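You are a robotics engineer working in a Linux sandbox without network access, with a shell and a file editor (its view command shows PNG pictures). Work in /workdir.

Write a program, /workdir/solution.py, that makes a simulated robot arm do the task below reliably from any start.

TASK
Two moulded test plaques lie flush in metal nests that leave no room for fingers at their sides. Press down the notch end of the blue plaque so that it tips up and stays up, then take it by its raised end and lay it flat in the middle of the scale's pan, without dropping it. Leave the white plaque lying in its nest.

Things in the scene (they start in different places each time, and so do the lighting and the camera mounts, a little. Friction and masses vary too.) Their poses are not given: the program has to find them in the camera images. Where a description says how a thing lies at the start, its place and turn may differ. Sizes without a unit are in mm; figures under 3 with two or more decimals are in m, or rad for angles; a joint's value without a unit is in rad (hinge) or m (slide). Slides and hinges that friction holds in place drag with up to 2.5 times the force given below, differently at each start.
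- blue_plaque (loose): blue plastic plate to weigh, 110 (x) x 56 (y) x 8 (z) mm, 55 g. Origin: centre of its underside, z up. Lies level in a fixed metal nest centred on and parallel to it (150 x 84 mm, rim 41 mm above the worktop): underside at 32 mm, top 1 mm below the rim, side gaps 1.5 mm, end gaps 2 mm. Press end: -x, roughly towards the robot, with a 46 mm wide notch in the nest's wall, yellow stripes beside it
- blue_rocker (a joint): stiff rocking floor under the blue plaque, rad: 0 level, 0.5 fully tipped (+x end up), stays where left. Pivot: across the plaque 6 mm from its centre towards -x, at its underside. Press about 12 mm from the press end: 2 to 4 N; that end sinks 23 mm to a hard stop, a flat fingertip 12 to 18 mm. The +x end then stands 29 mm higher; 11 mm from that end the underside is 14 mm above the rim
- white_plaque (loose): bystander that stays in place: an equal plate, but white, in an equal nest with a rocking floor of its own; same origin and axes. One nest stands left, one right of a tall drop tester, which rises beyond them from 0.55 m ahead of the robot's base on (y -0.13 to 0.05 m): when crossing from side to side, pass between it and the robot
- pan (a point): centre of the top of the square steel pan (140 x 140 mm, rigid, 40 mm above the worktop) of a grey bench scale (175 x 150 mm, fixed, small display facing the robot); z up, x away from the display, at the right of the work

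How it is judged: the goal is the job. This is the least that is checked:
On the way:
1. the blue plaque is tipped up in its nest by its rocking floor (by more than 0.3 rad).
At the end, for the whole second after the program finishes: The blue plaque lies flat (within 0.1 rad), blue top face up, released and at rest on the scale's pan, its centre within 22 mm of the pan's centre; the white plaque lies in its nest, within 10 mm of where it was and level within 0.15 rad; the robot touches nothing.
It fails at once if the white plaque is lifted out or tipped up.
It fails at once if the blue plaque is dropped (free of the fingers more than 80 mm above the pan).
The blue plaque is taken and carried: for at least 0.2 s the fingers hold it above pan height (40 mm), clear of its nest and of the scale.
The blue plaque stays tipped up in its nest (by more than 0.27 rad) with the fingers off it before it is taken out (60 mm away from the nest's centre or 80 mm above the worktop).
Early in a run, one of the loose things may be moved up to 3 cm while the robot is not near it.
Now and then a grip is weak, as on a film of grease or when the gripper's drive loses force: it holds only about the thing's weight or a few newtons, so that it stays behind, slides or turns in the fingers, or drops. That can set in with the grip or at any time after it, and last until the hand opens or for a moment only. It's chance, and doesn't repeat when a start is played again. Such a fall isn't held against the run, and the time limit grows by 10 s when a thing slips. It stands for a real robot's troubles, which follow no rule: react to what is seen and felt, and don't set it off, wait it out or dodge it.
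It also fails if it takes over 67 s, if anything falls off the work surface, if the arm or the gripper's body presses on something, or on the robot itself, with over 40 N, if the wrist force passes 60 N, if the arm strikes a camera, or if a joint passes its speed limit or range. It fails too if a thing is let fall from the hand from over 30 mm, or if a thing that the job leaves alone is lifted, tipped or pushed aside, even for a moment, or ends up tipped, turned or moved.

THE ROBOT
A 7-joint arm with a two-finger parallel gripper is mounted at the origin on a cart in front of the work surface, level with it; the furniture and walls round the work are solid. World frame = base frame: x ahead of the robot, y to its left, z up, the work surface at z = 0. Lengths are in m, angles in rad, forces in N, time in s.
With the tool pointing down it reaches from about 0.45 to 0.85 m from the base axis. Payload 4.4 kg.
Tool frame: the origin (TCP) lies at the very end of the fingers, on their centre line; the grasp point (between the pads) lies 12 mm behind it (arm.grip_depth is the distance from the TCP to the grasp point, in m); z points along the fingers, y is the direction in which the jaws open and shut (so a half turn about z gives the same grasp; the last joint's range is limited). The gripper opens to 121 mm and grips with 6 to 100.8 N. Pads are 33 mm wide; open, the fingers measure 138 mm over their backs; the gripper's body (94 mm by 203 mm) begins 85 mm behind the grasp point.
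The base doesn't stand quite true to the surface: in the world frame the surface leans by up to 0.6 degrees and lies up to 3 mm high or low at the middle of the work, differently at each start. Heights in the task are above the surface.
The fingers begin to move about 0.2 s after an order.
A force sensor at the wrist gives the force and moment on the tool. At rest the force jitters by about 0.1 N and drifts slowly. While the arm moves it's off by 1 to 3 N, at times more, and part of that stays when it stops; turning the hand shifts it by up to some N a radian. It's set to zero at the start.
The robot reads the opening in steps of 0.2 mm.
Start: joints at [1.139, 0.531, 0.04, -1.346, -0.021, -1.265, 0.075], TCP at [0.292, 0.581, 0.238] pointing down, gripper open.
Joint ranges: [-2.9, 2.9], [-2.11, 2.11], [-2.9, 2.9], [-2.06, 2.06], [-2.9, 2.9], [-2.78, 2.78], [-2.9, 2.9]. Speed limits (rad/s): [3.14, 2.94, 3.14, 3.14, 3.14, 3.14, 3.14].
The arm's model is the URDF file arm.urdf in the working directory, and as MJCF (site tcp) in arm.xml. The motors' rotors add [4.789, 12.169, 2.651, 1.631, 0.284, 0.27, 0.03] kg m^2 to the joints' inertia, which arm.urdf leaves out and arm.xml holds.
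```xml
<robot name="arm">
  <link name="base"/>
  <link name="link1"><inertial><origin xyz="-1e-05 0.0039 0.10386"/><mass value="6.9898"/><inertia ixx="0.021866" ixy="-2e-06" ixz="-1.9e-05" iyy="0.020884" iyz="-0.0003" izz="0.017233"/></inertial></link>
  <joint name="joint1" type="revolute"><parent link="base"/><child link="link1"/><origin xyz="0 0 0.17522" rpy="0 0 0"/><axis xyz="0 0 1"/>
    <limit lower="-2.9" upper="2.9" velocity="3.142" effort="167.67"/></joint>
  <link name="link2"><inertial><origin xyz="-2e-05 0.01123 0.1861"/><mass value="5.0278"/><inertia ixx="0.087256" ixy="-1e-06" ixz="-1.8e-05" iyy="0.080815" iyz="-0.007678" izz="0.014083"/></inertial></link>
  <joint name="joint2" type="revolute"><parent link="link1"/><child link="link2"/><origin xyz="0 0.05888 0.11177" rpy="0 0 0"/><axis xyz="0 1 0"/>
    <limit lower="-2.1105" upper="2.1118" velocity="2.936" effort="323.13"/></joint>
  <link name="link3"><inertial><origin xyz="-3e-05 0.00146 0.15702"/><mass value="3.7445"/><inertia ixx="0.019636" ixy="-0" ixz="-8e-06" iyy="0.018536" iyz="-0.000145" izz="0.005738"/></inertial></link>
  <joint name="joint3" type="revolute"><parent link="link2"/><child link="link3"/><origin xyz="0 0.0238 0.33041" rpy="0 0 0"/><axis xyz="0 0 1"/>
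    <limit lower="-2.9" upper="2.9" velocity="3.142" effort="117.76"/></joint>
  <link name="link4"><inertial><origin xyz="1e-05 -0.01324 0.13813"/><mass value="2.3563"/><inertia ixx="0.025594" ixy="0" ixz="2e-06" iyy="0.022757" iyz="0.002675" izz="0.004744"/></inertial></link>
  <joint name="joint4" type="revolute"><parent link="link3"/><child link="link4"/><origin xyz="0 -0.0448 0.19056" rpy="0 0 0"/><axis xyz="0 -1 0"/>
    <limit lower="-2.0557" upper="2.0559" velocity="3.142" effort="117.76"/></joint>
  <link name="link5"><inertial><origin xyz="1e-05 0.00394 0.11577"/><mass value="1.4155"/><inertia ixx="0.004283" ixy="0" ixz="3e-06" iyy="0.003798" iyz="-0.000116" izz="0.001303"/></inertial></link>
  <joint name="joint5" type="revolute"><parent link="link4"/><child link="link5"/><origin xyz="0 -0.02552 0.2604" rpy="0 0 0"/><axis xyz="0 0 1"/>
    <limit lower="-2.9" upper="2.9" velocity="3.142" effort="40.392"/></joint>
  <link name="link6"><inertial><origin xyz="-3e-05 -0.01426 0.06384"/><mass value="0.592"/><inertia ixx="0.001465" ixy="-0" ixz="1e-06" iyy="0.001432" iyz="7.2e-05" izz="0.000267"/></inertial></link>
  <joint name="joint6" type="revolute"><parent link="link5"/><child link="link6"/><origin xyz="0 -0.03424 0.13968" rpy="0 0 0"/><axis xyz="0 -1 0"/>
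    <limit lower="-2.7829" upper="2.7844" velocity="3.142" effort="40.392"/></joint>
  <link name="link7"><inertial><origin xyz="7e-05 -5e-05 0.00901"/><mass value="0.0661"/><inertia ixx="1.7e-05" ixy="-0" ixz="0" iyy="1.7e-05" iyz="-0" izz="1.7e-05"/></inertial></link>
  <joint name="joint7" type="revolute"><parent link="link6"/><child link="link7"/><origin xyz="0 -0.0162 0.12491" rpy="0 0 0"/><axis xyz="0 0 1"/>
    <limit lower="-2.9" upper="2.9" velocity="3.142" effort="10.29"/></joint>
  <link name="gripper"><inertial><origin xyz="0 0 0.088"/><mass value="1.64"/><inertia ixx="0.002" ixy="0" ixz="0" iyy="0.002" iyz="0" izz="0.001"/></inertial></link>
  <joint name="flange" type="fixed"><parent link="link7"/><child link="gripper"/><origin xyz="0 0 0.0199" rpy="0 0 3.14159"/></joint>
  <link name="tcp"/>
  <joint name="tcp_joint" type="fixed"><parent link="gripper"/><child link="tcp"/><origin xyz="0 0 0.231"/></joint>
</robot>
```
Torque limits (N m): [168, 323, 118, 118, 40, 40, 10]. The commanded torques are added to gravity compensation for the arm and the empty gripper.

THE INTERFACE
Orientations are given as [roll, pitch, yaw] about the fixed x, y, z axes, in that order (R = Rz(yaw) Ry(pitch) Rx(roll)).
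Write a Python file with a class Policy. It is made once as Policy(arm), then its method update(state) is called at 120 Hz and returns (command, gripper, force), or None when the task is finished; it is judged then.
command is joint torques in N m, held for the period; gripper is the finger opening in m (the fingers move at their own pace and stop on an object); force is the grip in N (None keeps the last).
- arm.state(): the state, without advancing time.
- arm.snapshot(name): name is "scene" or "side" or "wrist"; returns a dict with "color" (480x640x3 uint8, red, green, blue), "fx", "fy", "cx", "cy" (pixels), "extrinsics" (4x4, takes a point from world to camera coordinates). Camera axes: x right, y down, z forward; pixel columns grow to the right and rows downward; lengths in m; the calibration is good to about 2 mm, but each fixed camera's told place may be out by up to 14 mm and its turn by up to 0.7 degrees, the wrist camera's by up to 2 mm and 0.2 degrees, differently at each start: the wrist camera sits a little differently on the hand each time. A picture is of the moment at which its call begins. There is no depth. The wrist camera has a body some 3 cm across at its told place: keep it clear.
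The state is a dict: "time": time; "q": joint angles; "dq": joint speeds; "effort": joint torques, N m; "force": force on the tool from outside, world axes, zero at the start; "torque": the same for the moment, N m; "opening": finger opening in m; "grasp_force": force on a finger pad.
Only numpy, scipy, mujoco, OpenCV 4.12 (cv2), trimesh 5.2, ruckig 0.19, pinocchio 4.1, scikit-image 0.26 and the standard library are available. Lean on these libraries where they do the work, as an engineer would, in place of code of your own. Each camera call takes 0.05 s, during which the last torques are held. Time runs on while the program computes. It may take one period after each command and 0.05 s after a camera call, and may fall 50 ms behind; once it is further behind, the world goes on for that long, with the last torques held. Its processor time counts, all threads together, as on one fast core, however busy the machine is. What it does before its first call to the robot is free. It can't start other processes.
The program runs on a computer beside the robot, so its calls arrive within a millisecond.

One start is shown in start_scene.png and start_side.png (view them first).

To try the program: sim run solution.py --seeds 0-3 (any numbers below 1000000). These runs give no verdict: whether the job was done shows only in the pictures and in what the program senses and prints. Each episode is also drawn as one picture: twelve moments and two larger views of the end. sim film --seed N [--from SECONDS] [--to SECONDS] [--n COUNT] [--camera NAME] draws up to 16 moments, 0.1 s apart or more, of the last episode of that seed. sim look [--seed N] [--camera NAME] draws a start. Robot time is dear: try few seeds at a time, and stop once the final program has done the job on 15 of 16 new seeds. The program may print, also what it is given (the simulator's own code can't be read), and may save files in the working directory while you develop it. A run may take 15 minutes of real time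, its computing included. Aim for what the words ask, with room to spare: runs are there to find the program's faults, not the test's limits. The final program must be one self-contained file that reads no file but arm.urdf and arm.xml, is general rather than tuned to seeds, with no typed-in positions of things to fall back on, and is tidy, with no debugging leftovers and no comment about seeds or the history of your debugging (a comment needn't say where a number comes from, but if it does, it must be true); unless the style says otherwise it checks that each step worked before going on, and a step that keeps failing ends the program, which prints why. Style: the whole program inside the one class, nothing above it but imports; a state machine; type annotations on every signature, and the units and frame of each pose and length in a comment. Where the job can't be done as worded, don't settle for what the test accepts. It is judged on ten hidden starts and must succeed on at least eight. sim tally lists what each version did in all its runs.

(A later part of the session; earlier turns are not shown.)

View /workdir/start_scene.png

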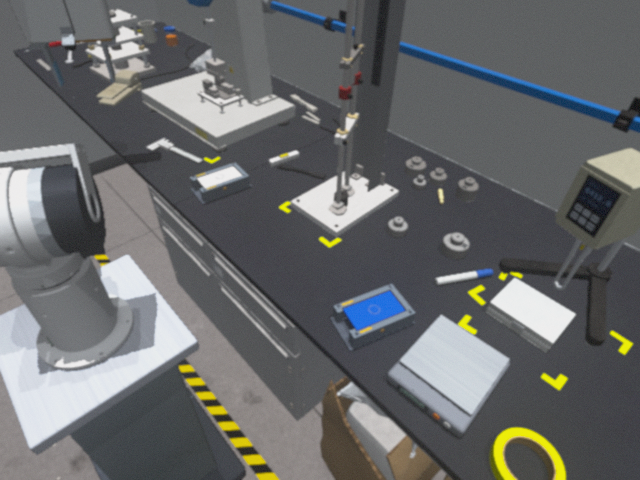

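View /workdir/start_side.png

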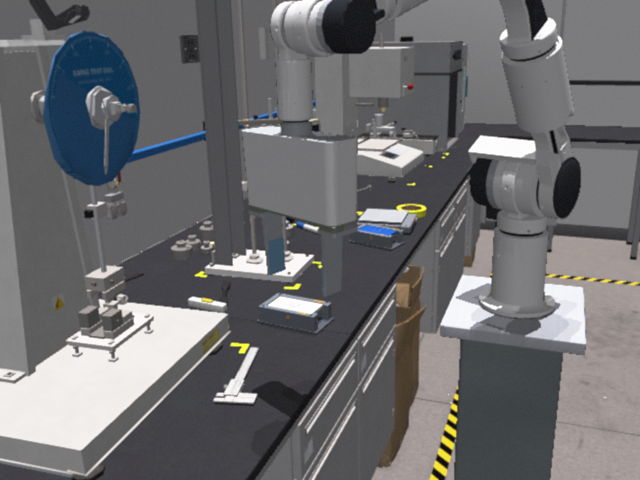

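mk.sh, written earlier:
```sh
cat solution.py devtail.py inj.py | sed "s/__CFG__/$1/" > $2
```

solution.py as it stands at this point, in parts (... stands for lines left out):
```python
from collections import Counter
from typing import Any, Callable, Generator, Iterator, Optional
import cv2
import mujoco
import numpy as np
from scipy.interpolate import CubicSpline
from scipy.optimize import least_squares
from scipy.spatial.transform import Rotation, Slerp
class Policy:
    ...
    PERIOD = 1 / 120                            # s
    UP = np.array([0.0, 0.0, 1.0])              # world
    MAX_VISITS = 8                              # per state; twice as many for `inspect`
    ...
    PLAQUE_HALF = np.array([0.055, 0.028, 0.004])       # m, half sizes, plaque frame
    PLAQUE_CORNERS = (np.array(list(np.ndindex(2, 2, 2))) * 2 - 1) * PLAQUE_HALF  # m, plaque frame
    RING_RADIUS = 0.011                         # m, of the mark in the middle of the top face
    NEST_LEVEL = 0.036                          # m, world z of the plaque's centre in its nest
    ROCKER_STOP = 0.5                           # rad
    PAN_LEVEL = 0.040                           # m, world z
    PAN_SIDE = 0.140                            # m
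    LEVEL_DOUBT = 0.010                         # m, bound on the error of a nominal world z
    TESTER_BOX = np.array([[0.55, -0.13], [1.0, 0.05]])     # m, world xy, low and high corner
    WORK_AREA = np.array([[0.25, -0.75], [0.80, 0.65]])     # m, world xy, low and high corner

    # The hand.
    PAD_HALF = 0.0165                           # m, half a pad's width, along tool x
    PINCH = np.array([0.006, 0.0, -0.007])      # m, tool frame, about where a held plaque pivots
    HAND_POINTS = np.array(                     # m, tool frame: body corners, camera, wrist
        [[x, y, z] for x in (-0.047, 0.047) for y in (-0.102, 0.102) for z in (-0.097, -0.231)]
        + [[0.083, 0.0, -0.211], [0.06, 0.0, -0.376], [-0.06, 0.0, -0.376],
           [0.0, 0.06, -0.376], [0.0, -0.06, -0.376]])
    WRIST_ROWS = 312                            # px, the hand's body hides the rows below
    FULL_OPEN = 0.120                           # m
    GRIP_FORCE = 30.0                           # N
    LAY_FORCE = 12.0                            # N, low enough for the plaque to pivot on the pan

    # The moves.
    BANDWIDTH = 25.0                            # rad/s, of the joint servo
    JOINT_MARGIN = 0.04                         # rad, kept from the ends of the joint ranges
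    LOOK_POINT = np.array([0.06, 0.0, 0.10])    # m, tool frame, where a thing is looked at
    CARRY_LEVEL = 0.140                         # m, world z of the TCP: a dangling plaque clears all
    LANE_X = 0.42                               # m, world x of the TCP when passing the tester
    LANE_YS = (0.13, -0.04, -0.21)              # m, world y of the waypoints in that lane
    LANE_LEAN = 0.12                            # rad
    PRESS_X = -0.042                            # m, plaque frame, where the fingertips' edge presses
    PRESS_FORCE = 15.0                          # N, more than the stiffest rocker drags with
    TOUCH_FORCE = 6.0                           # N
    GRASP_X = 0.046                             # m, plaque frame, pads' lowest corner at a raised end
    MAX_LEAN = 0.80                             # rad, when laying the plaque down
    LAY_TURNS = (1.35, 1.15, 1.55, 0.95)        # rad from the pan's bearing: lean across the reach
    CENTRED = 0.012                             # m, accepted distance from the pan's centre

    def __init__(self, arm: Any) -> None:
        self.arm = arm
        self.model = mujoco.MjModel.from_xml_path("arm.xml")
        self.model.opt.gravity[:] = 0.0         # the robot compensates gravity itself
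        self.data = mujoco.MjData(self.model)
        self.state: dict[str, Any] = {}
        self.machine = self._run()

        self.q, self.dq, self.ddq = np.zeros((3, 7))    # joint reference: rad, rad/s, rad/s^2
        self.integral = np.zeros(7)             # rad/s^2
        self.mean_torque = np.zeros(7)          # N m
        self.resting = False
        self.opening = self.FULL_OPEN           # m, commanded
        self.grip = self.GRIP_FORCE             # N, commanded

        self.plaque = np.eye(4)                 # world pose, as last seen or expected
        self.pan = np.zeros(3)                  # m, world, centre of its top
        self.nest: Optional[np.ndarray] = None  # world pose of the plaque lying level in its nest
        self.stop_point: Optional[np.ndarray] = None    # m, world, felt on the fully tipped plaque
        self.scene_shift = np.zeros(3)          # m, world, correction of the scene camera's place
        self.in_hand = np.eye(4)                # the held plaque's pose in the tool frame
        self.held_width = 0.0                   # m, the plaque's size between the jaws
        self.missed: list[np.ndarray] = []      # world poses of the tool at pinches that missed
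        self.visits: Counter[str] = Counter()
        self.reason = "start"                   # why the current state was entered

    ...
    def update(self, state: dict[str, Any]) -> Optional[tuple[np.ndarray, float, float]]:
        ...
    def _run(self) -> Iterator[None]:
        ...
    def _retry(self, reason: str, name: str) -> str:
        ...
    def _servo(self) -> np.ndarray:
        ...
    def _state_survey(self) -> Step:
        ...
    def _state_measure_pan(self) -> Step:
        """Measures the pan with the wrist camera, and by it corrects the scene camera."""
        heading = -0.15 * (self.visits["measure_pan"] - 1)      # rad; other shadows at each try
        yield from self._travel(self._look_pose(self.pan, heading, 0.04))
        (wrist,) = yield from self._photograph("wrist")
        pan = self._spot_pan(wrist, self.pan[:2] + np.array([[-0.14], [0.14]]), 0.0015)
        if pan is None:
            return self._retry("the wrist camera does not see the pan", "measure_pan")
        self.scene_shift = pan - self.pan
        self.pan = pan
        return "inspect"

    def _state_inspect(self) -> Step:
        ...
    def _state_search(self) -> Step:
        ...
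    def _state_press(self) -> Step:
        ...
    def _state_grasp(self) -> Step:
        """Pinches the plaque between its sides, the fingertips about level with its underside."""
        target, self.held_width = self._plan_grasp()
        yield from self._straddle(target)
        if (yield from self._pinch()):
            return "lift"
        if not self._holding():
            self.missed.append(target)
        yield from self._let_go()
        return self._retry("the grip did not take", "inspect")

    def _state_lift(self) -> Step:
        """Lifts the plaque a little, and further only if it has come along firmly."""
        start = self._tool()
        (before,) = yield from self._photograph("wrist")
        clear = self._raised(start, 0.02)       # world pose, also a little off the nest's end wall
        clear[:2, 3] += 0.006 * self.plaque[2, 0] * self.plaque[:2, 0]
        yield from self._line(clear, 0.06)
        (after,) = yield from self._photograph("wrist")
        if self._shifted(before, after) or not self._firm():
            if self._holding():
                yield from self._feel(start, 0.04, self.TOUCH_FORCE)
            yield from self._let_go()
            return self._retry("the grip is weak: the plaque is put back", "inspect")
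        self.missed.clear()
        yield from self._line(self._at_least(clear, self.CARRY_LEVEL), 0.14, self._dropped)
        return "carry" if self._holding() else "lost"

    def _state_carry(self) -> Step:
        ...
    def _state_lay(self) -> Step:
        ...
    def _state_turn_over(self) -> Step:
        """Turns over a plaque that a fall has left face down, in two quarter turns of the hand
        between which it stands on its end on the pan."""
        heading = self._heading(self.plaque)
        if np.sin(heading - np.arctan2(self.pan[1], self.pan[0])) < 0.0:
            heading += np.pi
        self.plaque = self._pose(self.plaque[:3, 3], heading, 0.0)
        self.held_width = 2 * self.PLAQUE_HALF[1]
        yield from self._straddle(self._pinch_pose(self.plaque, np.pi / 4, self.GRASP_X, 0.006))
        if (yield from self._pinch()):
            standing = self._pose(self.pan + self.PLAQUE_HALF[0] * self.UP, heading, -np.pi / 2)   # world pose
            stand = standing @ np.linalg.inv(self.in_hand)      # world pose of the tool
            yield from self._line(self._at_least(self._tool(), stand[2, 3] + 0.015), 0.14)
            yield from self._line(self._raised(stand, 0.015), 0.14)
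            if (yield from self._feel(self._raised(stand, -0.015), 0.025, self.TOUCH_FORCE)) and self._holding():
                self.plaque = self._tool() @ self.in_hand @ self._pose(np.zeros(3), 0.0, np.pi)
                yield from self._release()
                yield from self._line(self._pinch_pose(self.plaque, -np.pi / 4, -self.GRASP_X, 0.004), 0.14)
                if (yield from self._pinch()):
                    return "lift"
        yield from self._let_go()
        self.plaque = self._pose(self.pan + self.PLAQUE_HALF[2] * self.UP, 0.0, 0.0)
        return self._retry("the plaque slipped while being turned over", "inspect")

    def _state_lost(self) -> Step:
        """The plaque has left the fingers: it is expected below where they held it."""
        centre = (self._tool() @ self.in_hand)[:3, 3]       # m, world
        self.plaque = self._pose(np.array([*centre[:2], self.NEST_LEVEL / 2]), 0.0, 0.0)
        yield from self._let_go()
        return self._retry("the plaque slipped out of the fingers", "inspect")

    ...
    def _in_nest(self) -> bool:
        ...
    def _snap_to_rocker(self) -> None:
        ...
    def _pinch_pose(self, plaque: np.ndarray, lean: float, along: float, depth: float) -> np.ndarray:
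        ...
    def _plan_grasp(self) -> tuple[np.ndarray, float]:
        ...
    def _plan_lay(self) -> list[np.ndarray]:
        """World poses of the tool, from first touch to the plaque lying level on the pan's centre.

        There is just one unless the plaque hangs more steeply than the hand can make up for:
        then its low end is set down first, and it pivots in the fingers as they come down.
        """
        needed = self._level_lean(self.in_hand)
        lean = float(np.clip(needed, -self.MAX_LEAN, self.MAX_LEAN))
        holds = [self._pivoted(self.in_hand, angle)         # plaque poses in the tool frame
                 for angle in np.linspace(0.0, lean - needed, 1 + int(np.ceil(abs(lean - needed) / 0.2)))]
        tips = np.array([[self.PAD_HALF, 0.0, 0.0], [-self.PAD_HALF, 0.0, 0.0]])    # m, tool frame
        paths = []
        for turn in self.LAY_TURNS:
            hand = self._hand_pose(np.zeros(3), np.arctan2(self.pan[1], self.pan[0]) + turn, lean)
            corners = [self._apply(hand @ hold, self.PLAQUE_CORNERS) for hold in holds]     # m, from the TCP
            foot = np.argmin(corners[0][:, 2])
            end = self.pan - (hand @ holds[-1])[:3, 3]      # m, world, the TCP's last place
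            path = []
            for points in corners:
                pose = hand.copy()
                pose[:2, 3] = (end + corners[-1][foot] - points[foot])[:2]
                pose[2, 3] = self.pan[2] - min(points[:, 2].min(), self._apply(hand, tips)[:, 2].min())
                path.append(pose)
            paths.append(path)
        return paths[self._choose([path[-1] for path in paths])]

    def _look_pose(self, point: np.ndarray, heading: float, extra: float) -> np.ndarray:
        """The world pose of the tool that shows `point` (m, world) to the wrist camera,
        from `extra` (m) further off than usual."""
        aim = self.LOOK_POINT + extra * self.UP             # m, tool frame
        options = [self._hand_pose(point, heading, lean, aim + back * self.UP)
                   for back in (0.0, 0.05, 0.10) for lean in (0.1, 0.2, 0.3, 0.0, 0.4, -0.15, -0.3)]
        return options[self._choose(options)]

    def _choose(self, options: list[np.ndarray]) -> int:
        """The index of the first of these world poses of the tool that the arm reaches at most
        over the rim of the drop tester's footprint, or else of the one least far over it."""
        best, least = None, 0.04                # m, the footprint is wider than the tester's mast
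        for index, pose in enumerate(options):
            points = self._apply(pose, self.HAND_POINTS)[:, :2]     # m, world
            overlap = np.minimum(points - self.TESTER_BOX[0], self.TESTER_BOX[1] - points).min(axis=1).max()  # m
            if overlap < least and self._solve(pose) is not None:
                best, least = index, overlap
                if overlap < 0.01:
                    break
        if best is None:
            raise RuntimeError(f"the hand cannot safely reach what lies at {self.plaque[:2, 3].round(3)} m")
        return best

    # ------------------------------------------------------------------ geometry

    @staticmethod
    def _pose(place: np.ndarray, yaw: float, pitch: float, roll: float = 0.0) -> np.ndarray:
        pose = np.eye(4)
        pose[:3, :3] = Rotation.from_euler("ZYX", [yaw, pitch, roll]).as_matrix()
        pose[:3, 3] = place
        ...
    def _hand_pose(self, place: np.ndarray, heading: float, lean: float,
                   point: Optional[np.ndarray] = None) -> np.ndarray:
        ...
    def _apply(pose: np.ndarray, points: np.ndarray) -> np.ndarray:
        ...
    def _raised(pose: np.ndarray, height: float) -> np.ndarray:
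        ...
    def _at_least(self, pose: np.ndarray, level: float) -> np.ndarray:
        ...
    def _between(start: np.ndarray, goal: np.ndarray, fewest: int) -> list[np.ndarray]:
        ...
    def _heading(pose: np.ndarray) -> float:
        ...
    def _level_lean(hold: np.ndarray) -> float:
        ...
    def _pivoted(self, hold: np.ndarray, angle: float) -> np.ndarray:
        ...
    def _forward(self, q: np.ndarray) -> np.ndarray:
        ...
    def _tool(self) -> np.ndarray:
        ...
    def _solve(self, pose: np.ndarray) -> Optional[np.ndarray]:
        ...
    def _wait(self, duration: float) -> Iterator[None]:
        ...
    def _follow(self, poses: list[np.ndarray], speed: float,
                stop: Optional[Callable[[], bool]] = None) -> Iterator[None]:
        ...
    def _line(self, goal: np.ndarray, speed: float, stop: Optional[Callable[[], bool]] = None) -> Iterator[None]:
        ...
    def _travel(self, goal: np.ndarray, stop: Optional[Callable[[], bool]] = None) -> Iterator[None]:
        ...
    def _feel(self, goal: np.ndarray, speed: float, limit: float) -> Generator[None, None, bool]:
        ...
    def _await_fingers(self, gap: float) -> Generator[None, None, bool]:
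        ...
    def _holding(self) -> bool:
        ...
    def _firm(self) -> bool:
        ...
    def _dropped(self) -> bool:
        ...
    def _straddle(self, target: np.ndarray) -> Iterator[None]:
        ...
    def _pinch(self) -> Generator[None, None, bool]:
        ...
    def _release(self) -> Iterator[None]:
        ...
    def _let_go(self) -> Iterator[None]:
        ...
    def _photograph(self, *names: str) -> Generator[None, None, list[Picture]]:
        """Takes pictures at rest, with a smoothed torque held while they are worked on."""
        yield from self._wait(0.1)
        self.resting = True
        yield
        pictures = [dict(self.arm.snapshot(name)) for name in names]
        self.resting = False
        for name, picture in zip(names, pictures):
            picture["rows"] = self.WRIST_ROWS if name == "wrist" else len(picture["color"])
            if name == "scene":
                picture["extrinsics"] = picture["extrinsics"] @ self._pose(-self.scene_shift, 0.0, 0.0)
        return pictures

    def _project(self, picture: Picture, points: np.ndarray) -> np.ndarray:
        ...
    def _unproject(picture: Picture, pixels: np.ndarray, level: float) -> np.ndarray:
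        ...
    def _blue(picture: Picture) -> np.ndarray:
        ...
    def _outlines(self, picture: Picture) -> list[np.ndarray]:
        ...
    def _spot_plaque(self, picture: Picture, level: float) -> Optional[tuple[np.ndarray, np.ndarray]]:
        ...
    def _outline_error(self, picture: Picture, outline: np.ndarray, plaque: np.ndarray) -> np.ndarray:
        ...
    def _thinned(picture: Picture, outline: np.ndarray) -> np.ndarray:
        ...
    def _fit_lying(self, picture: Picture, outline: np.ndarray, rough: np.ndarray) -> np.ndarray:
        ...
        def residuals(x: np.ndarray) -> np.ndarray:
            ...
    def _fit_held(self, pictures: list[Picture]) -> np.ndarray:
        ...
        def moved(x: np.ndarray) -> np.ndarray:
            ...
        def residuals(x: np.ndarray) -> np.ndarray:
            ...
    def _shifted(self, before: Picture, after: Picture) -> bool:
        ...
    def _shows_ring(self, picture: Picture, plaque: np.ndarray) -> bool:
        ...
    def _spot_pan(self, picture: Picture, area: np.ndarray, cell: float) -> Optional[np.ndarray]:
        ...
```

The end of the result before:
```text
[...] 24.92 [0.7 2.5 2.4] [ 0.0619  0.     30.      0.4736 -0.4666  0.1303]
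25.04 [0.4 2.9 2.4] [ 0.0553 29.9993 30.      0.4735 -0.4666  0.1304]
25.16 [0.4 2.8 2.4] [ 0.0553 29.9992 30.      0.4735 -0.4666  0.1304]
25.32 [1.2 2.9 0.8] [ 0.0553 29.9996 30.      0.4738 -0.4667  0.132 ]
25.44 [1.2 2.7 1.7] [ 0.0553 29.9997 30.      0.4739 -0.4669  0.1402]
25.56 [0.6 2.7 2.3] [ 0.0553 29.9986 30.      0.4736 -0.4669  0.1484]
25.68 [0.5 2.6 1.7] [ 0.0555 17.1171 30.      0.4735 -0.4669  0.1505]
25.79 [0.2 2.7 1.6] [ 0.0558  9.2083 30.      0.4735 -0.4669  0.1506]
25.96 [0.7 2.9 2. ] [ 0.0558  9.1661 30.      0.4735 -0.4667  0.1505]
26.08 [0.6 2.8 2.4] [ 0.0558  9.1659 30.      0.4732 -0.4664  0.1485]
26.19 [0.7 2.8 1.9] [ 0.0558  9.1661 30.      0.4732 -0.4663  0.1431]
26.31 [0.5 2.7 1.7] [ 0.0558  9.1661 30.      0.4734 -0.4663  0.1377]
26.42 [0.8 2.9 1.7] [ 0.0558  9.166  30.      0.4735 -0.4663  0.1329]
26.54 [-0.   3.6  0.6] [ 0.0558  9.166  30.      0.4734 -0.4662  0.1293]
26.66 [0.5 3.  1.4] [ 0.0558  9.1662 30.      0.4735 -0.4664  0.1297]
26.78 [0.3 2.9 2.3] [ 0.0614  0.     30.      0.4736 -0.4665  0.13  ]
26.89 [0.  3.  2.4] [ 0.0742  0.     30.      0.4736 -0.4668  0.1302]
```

```bash
cd /workdir; python - <<'E'
s=open('solution.py').read()
def rep(a,b):
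    global s
    assert s.count(a)==1,(s.count(a),a)
    s=s.replace(a,b)
def between(a,b,new):
    global s
    i=s.index(a);j=s.index(b,i);s=s[:i]+new+s[j:]
between("            if self._holding():\n                yield from self._feel(start","        self.missed.clear()",'''            if self._holding():
                yield from self._feel(start, 0.04, self.TOUCH_FORCE)
            standing = abs(self.plaque[2, 2]) < 0.1
            if standing and self._holding():
                return self._retry("the grip is weak: the plaque is stood down again", "regrip")
            yield from self._let_go()
            return self._retry("the grip is weak: the plaque is put back", "inspect")
''')
between("        if (yield from self._pinch()):\n            standing","    def _state_lost",'''        if not (yield from self._pinch()):
            yield from self._let_go()
            return self._retry("the grip did not take", "inspect")
        standing = self._pose(self.pan + self.PLAQUE_HALF[0] * self.UP, heading, -np.pi / 2)   # world pose
        stand = standing @ np.linalg.inv(self.in_hand)      # world pose of the tool
        yield from self._line(self._at_least(self._tool(), stand[2, 3] + 0.015), 0.14)
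        yield from self._line(self._raised(stand, 0.015), 0.14)
        touched = yield from self._feel(self._raised(stand, -0.015), 0.025, self.TOUCH_FORCE)
        if not touched or not self._holding():
            return "lost"
        self.plaque = self._tool() @ self.in_hand @ self._pose(np.zeros(3), 0.0, np.pi)
        return "regrip"

    def _state_regrip(self) -> Step:
        """Takes the standing plaque afresh by its upper end, from the side of its top face."""
        yield from self._release()
        yield from self._line(self._pinch_pose(self.plaque, -np.pi / 4, -self.GRASP_X, 0.004), 0.14)
        if (yield from self._pinch()):
            return "lift"
        return self._retry("the grip did not take", "regrip") if self._holding() else "lost"

''')
open('solution.py','w').write(s)
E
sh mk.sh "'flip',0,0,0,0" inj_flip.py; sim run inj_flip.py --seeds 12
sh mk.sh "'open','carry',0.2,0.9,0.0561" inj_drop.py; sim run inj_drop.py --seeds 3
```

```text
seed 12: stopped at 20.74 s: the arm or the gripper's body pressed on something with over 40 N (arm forearm on drop_tower_c18) (20.74 s)
  peaks (forces smoothed over 0.04 s; joint_speed as a share of its limit): {'wrist_N': 16.15, 'joint_speed': 0.49}
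  printed:
       fit 6.6 [0.5402 0.2345 0.0375] [-0.123 -0.02   0.006] True
       feel press True 6.7 mm above goal
       fit 10.3 [0.5329 0.2356 0.0357] [-0.122 -0.521 -0.   ] True
       snap mm [ 0.5 -0.1 -0.9]
       feel grasp False -0.3 mm above goal
       iou 0.987
       held lean 0.299 -> 0.256 [-2.2  0.  -1.5]
       feel lay True 13.0 mm above goal
       fit 20.2 [ 0.6205 -0.3606  0.0461] [ 0.822  0.018 -0.007] False
    20.2 s: the plaque lies face down
seed 12 drawn, picture: /workdir/pics/film_17_12.png
1 run
seed 3: ran (47.78 s, 0.09 s of it while the program computed)
  peaks (forces smoothed over 0.04 s; joint_speed as a share of its limit): {'wrist_N': 12.78, 'joint_speed': 0.49}
  printed:
       fit 6.7 [0.48   0.2489 0.0344] [-0.123 -0.02  -0.   ] True
       feel press True 7.6 mm above goal
       fit 10.3 [0.4727 0.2497 0.0328] [-0.126 -0.523  0.004] True
       snap mm [ 0.  -0.  -0.1]
       feel grasp False -0.3 mm above goal
       iou 0.990
    16.4 s: the plaque slipped out of the fingers
    16.8 s: the blue plaque is not where it was expected
       fit 18.8 [0.416  0.127  0.0017] [ 0.281 -0.015  0.006] False
    18.8 s: the plaque lies 568 mm from the pan's centre
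       feel grasp True 7.5 mm above goal
       iou 1.000
       held lean 0.264 -> 0.175 [-1.7  0.  -1.5]
       feel lay True 7.7 mm above goal
       fit 30.6 [ 0.5797 -0.4169  0.0399] [ 0.728  0.005 -0.014] False
    30.6 s: the plaque lies face down
       feel turn_over True 7.7 mm above goal
       feel turn_over True 13.8 mm above goal
       iou 0.994
       held lean -0.785 -> -0.744 [-2.5  0.   3.4]
       feel lay True 6.8 mm above goal
       fit 46.4 [ 0.5816 -0.4153  0.0401] [ 0.722 -0.003 -0.014] True
    Done at 46.4 s: the plaque lies 2 mm from the pan's centre
       r016.pkl survey@0.0 measure_pan@0.1 inspect@4.0 press@6.7 inspect@9.8 grasp@10.3 lift@12.7 carry@14.1 lost@15.8 inspect@16.4 search@16.8 inspect@18.2 grasp@18.8 lift@23.1 carry@24.7 lay@27.0 inspect@29.8 turn_over@30.6 regrip@36.1 lift@38.8 carry@39.6 lay@41.5 inspect@44.4
       weak force [14.3 43.7] 53 6.0
seed 3 drawn, picture: /workdir/pics/film_18_3.png
1 run
```

View /workdir/pics/film_17_12.png

```bash
cd /workdir; python - <<'E'
import numpy as np,pickle,cv2
from solution import Policy
np.set_printoptions(precision=3,suppress=True,linewidth=170)
P=Policy(None)
def arm(T):
    q=P._solve(T);P._forward(q);print(q);print(P.data.xpos[4:8])
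P.pan=np.array([.6205,-.3606,.04]);pl=P._pose(np.array([.6205,-.3606,.046]),.822,0)
T=P._pinch_pose(pl,np.pi/4,.046,.006);arm(P._raised(T,.04))
for l in (.3,.55): arm(P._raised(P._pinch_pose(pl,l,.046,.002),.09))
d=pickle.load(open('data/p01.pkl','rb'))
o=[]
for n in('scene','side'):
    c=d[n];im=cv2.resize(c['color'][...,::-1],None,fx=1.5,fy=1.5)
    for x in(.55,.8):
        for y in(-.13,.05):
            u=P._project(c,np.array([[x,y,z] for z in np.arange(0,.9,.1)]))*1.5
            for p in u: cv2.circle(im,tuple(p.astype(int)),3,(0,0,255) if x<.6 else (0,255,0),-1)
    o.append(im)
cv2.imwrite('m.png',np.hstack(o))
E
```

View /workdir/m.png

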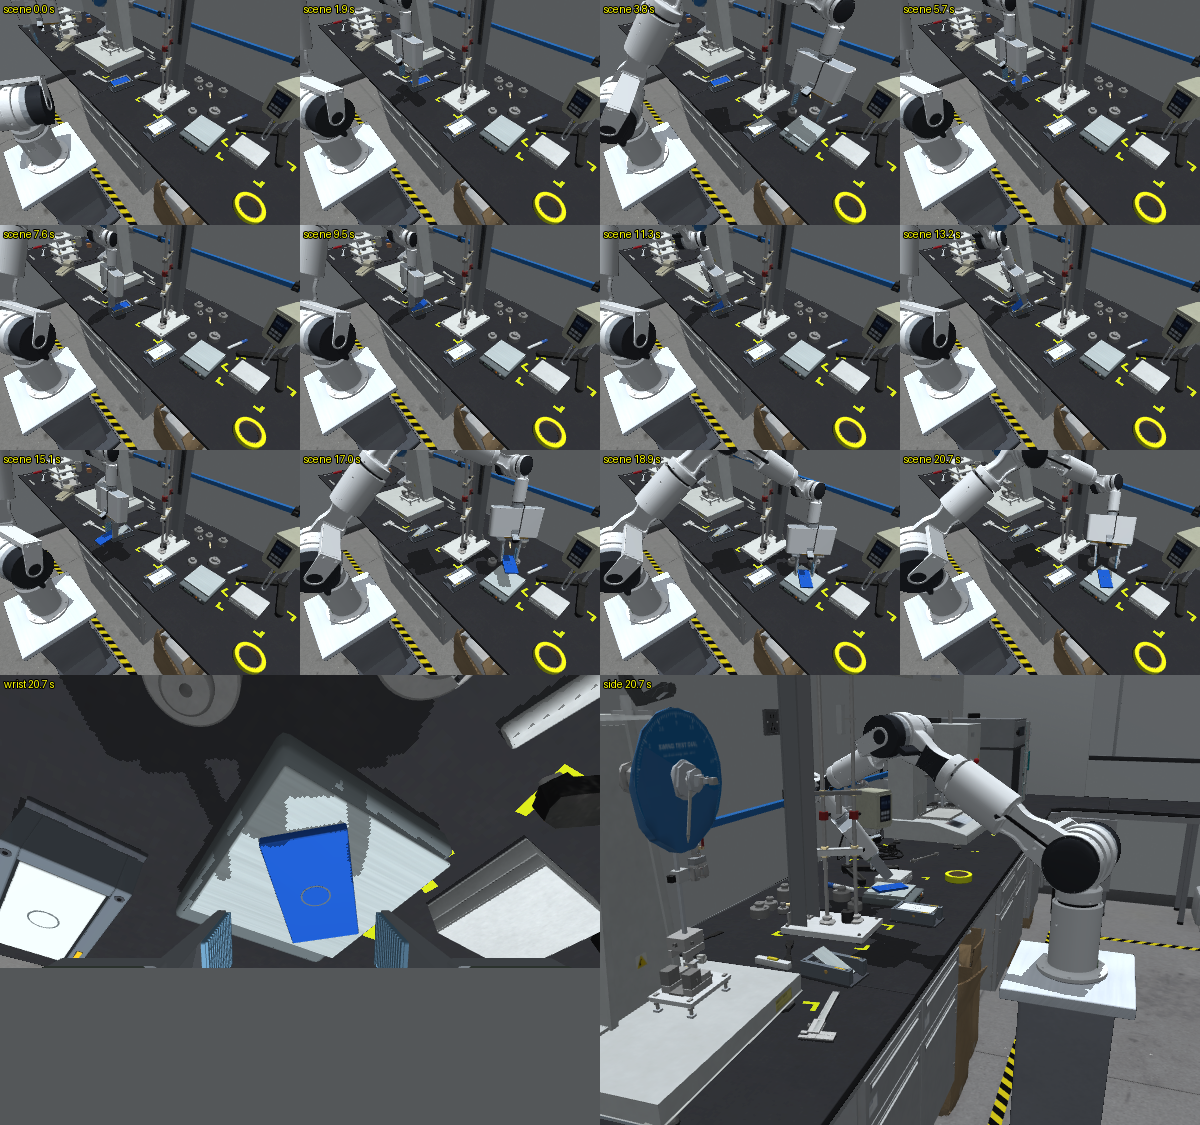

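```text
[-0.135  1.119  0.    -0.937 -0.616 -1.601 -0.808]
[[ 0.47  -0.025  0.514]
 [ 0.694 -0.082  0.393]
 [ 0.822 -0.127  0.345]
 [ 0.765 -0.205  0.265]]
[-0.297  0.836  0.    -1.134 -0.278 -1.316 -1.029]
[[ 0.381 -0.077  0.636]
 [ 0.603 -0.171  0.535]
 [ 0.72  -0.242  0.49 ]
 [ 0.692 -0.284  0.375]]
[-0.203  0.942  0.    -1.026 -0.465 -1.49  -0.912]
[[ 0.42  -0.048  0.593]
 [ 0.65  -0.121  0.492]
 [ 0.776 -0.179  0.452]
 [ 0.732 -0.241  0.353]]
```

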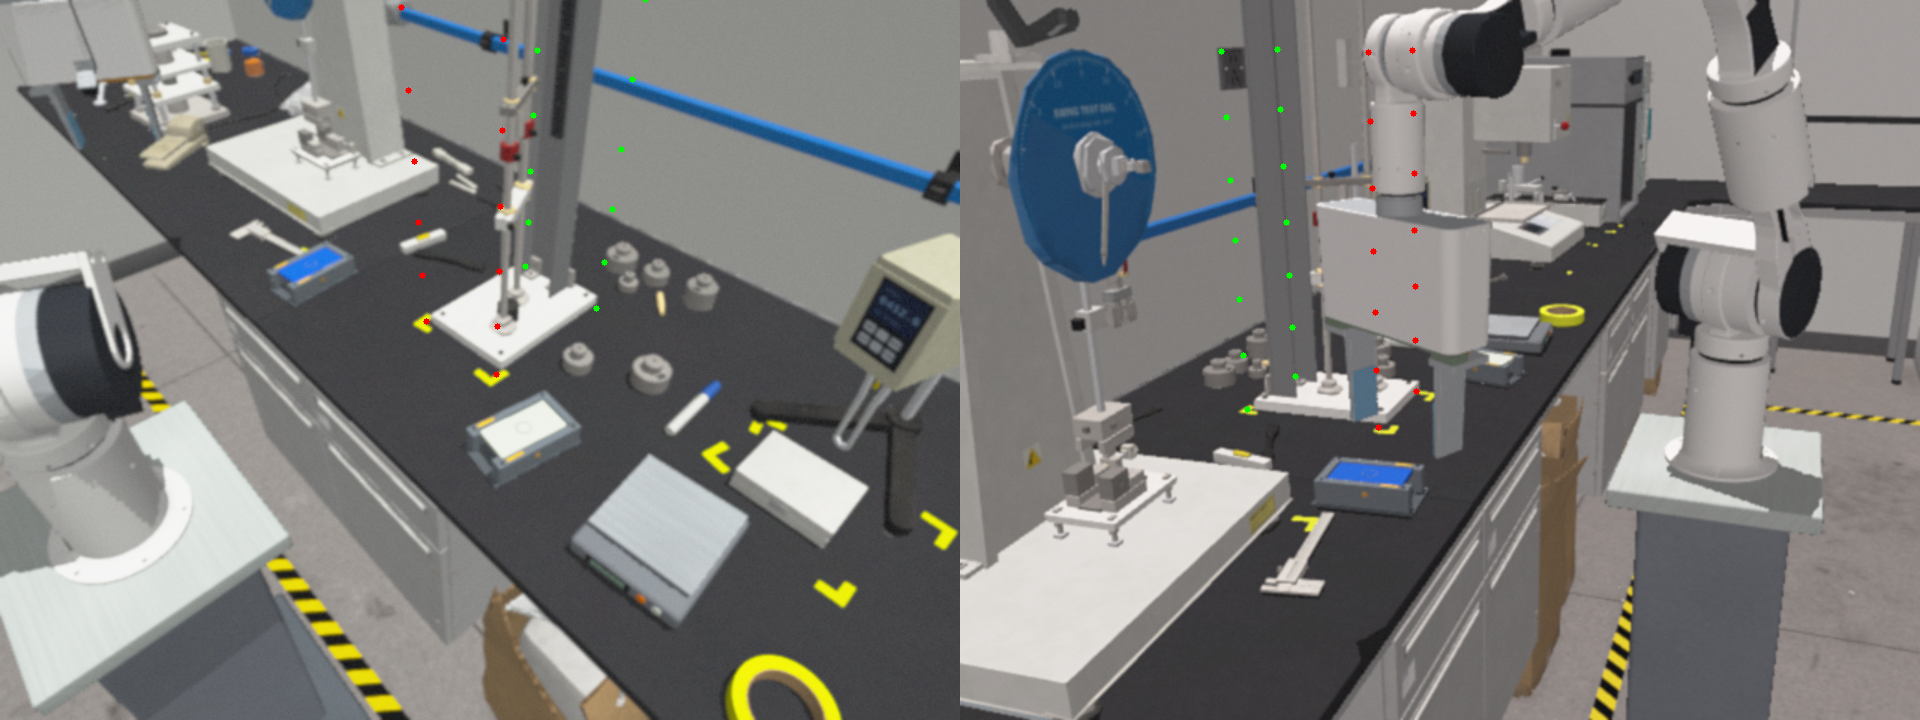

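```bash
cd /workdir; python - <<'E'
import numpy as np,pickle,cv2
from solution import Policy
np.set_printoptions(precision=3,suppress=True,linewidth=170)
P=Policy(None)
P.pan=np.array([.6205,-.3606,.04]);pl=P._pose(np.array([.6205,-.3606,.046]),.822,0)
P.q=P._solve(P._look_pose(np.array([.6205,-.3606,.044]),0,0))
T=P._raised(P._pinch_pose(pl,np.pi/4,.046,.006),.04)
for i,_ in enumerate(P._line(T,.15)):
    if i in(48,54,60,66,72): P._forward(P.q);print(round(i/120,2),P.data.xpos[4:7].ravel())
print(i/120)
log,pics=pickle.load(open('data/e03.pkl','rb'))
d=pics[3]
cv2.imwrite('m.png',np.hstack([cv2.resize(d[n]['color'][...,::-1],None,fx=1.5,fy=1.5) for n in('scene','side')]))
E
```

View /workdir/m.png

```text
0.4 [ 0.429 -0.069  0.577  0.653 -0.151  0.47   0.775 -0.214  0.426]
0.45 [ 0.445 -0.055  0.556  0.67  -0.128  0.445  0.794 -0.185  0.401]
0.5 [ 0.456 -0.043  0.538  0.682 -0.109  0.424  0.807 -0.161  0.378]
0.55 [ 0.463 -0.034  0.526  0.689 -0.095  0.408  0.816 -0.144  0.361]
0.6 [ 0.467 -0.028  0.518  0.693 -0.086  0.398  0.82  -0.133  0.351]
0.7083333333333334
```

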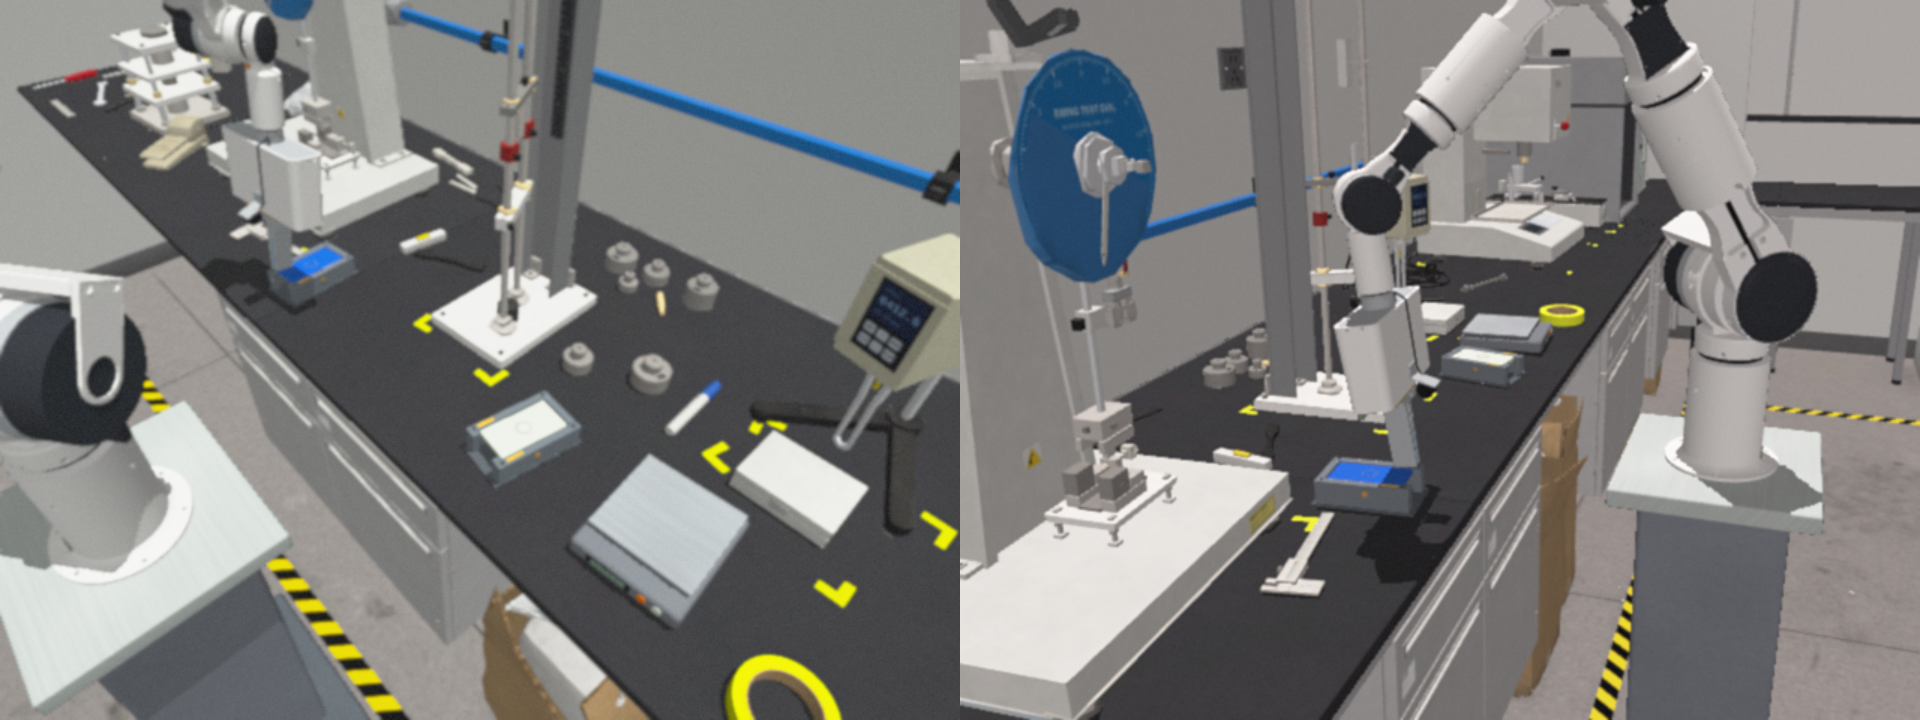

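```bash
cd /workdir; python - <<'E'
import numpy as np,pickle,cv2
np.set_printoptions(precision=3,suppress=True)
log,pics=pickle.load(open('data/e03.pkl','rb'));d=pics[3]
def M(c):return np.array([[c['fx'],0,c['cx']],[0,c['fy'],c['cy']],[0,0,1]])@c['extrinsics'][:3]
for a,b in(((880,256),(1412,180)),((836,350),(1410,238)),((890,388),(1428,232)),((950,292),(1430,178))):
    X=cv2.triangulatePoints(M(d['scene']),M(d['side']),np.array(a,float)/1.5,(np.array(b,float)-(960,0))/1.5);print((X[:3]/X[3]).ravel())
E
python - <<'E'
s=open('/workdir/solution.py').read()
def rep(a,b):
    global s
    assert s.count(a)==1,(s.count(a),a)
    s=s.replace(a,b)
def between(a,b,new):
    global s
    i=s.index(a);j=s.index(b,i);s=s[:i]+new+s[j:]
between("    HAND_POINTS","    WRIST_ROWS",'''    HAND_POINTS = np.array(                     # m, tool frame: the body's corners and the camera
        [[x, y, z] for x in (-0.047, 0.047) for y in (-0.102, 0.102) for z in (-0.097, -0.231)]
        + [[0.083, 0.0, -0.211]])
    ARM_RADIUS = 0.06                           # m, of the forearm and the wrist
''')
between("    def _choose","    # ------------------------------------------------------------------ geometry",'''    def _overlap(self, pose: np.ndarray) -> float:
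        """How far (m) the arm reaches over the drop tester's footprint with the tool at this
        world pose; negative if it is clear, infinite if the pose is out of reach."""
        if self._solve(pose) is None:
            return np.inf
        links = [self.data.body(name).xpos for name in ("link4", "link5", "link6", "link7")]    # m, world
        arm = np.vstack([np.linspace(a, b, 8) for a, b in zip(links, links[1:])])               # m, world
        overlaps = []
        for points, radius in ((arm, self.ARM_RADIUS), (self._apply(pose, self.HAND_POINTS), 0.0)):
            inside = np.minimum(points[:, :2] - self.TESTER_BOX[0], self.TESTER_BOX[1] - points[:, :2])
            outside = np.linalg.norm(np.minimum(inside, 0.0), axis=1)
            overlaps.append((np.maximum(inside.min(axis=1), 0.0) - outside).max() + radius)
        return max(overlaps)

    def _choose(self, options: list[np.ndarray]) -> int:
        """The index of the first of these world poses of the tool that the arm reaches at most
        over the rim of the drop tester's footprint, or else of the one least far over it."""
        overlaps = []                           # m
        for pose in options:
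            overlaps.append(self._overlap(pose))
            if overlaps[-1] < 0.01:
                break
        if min(overlaps, default=np.inf) > self.MAX_OVERLAP:
            raise RuntimeError(f"the hand cannot safely reach what lies at {self.plaque[:2, 3].round(3)} m")
        return int(np.argmin(overlaps))

    def _plan_lay_heading(self) -> float:
        """The hand's heading over the pan. It leans across the arm's reach: to the left, where
        the scene camera sees the plaque, unless that could take the arm into the drop tester."""
        bearing = np.arctan2(self.pan[1], self.pan[0])
        for turn in (1.35, 1.25):
            steepest = self._hand_pose(self.pan, bearing + turn, self.MAX_LEAN, np.array([-0.02, 0.0, 0.035]))
            if max(self._overlap(self._raised(steepest, height)) for height in (0.0, 0.1)) < self.MAX_OVERLAP:
                return bearing + turn
        return bearing - 1.85

''')
rep('''    WORK_AREA =''','''    MAX_OVERLAP = 0.04                          # m; the tester's mast is narrower than that footprint
    WORK_AREA =''')
rep("    LAY_TURNS = (1.35, 1.15, 1.55, 0.95)        # rad from the pan's bearing: lean across the reach\n","")
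rep('''        self.pan = pan
        return "inspect"''','''        self.pan = pan
        self.lay_heading = self._plan_lay_heading()
        return "inspect"''')
rep('''        self.nest: Optional''','''        self.lay_heading = 0.0                  # rad, world, of the hand over the pan
        self.nest: Optional''')
rep('''        for turn in self.LAY_TURNS:
            hand = self._hand_pose(np.zeros(3), np.arctan2(self.pan[1], self.pan[0]) + turn, lean)
''','''        for heading in (self.lay_heading, self.lay_heading + np.pi):
            hand = self._hand_pose(np.zeros(3), heading, lean)
''')
rep('''        yield from self._straddle(self._pinch_pose(self.plaque, np.pi / 4, self.GRASP_X, 0.006))
''','''        target = self._pinch_pose(self.plaque, np.pi / 4, self.GRASP_X, 0.006)
        if self._overlap(target) > self.MAX_OVERLAP + 0.01:
            raise RuntimeError("the plaque lies face down, and the drop tester leaves no room to turn it over")
        yield from self._straddle(target)
''')
open('/workdir/solution.py','w').write(s)
E
cat > t4.py <<'E'
import numpy as np
from solution import Policy
np.set_printoptions(precision=3,suppress=True,linewidth=170)
P=Policy(None)
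for x,y in [(.506,-.442),(.58,-.417),(.476,-.472),(.504,-.502),(.484,-.529),(.512,-.376),(.47,-.468),(.442,-.497),(.451,-.552),(.62,-.36),(.63,-.45),(.6,-.55),(.44,-.38),(.55,-.33)]:
    P.pan=np.array([x,y,.04]);b=np.arctan2(y,x);h=P._plan_lay_heading();pl=P._pose(P.pan+[0,0,.004],h,0)
    o=[P._overlap(P._raised(P._pinch_pose(pl,l,.046*np.sign(l),.002),z)) for l in(.3,.55,.785,-.785) for z in(0,.1)]
    T=P._pinch_pose(pl,.785,.046,.002);q=P._solve(T)
    print(x,y,round(h-b,2),np.array(o),P.data.xpos[6],q)
E
python t4.py
```

```text
[ 0.709 -0.522  0.332]
[ 0.716 -0.523  0.204]
[ 0.698 -0.59   0.205]
[ 0.695 -0.592  0.329]
0.506 -0.442 1.25 [-0.061 -0.062 -0.007 -0.009  0.034  0.028 -0.303 -0.303] [ 0.764 -0.275  0.308] [-0.325  1.119  0.    -1.037 -0.564 -1.565 -0.682]
0.58 -0.417 -1.85 [-0.204 -0.207 -0.243 -0.243 -0.265 -0.265  0.077  0.069] [ 0.358 -0.604  0.325] [-1.022  0.918  0.    -1.356  0.868 -1.167  0.968]
0.476 -0.472 1.35 [-0.09  -0.091 -0.033 -0.036  0.009  0.008 -0.348 -0.348] [ 0.728 -0.296  0.308] [-0.366  1.07   0.    -1.157 -0.608 -1.471 -0.695]
0.504 -0.502 1.35 [-0.094 -0.096 -0.041 -0.043 -0.001 -0.001 -0.361 -0.361] [ 0.758 -0.327  0.308] [-0.388  1.146  0.    -0.981 -0.615 -1.544 -0.767]
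0.484 -0.529 1.35 [-0.118 -0.12  -0.066 -0.068 -0.026 -0.028 -0.388 -0.38 ] [ 0.746 -0.366  0.307] [-0.437  1.157 -0.    -0.954 -0.616 -1.556 -0.777]
0.512 -0.376 -1.85 [-0.207 -0.207 -0.234 -0.234 -0.26  -0.26   0.084  0.077] [ 0.288 -0.563  0.324] [-1.083  0.829  0.    -1.579  0.891 -1.11   0.829]
0.47 -0.468 1.35 [-0.09  -0.092 -0.034 -0.035  0.009  0.008 -0.348 -0.348] [ 0.722 -0.292  0.308] [-0.364  1.059  0.    -1.185 -0.607 -1.46  -0.683]
0.442 -0.497 1.35 [-0.121 -0.123 -0.066 -0.069 -0.023 -0.026 -0.38  -0.38 ] [ 0.705 -0.337  0.308] [-0.426  1.062  0.    -1.178 -0.608 -1.463 -0.686]
0.451 -0.552 1.35 [-0.145 -0.147 -0.094 -0.096 -0.055 -0.057 -0.413 -0.402] [ 0.721 -0.404  0.308] [-0.491  1.149  0.    -0.974 -0.616 -1.547 -0.769]
0.62 -0.36 -1.85 [-0.159 -0.161 -0.189 -0.189 -0.211 -0.211  0.122  0.117] [ 0.417 -0.568  0.325] [-0.924  0.921  0.    -1.348  0.867 -1.169  0.972]
0.63 -0.45 -1.85 [-0.193 -0.196 -0.246 -0.249 -0.286 -0.286  0.068  0.069] [ 0.408 -0.636  0.326] [-0.987  0.997 -0.    -1.164  0.847 -1.221  1.077]
0.6 -0.55 -1.85 [-0.24  -0.243 -0.291 -0.29  -0.339 -0.333    inf    inf] [ 0.357 -0.707  0.326] [-1.09   1.059  0.    -1.019  0.832 -1.265  1.154]
0.44 -0.38 -1.85 [-0.247 -0.247 -0.276 -0.276 -0.302 -0.302  0.056  0.06 ] [ 0.202 -0.55   0.323] [-1.204  0.778  0.    -1.715  0.902 -1.077  0.735]
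0.55 -0.33 -1.85 [-0.157 -0.157 -0.184 -0.184 -0.211 -0.211  0.129  0.123] [ 0.344 -0.537  0.324] [-0.986  0.836  0.    -1.562  0.89  -1.114  0.839]
```

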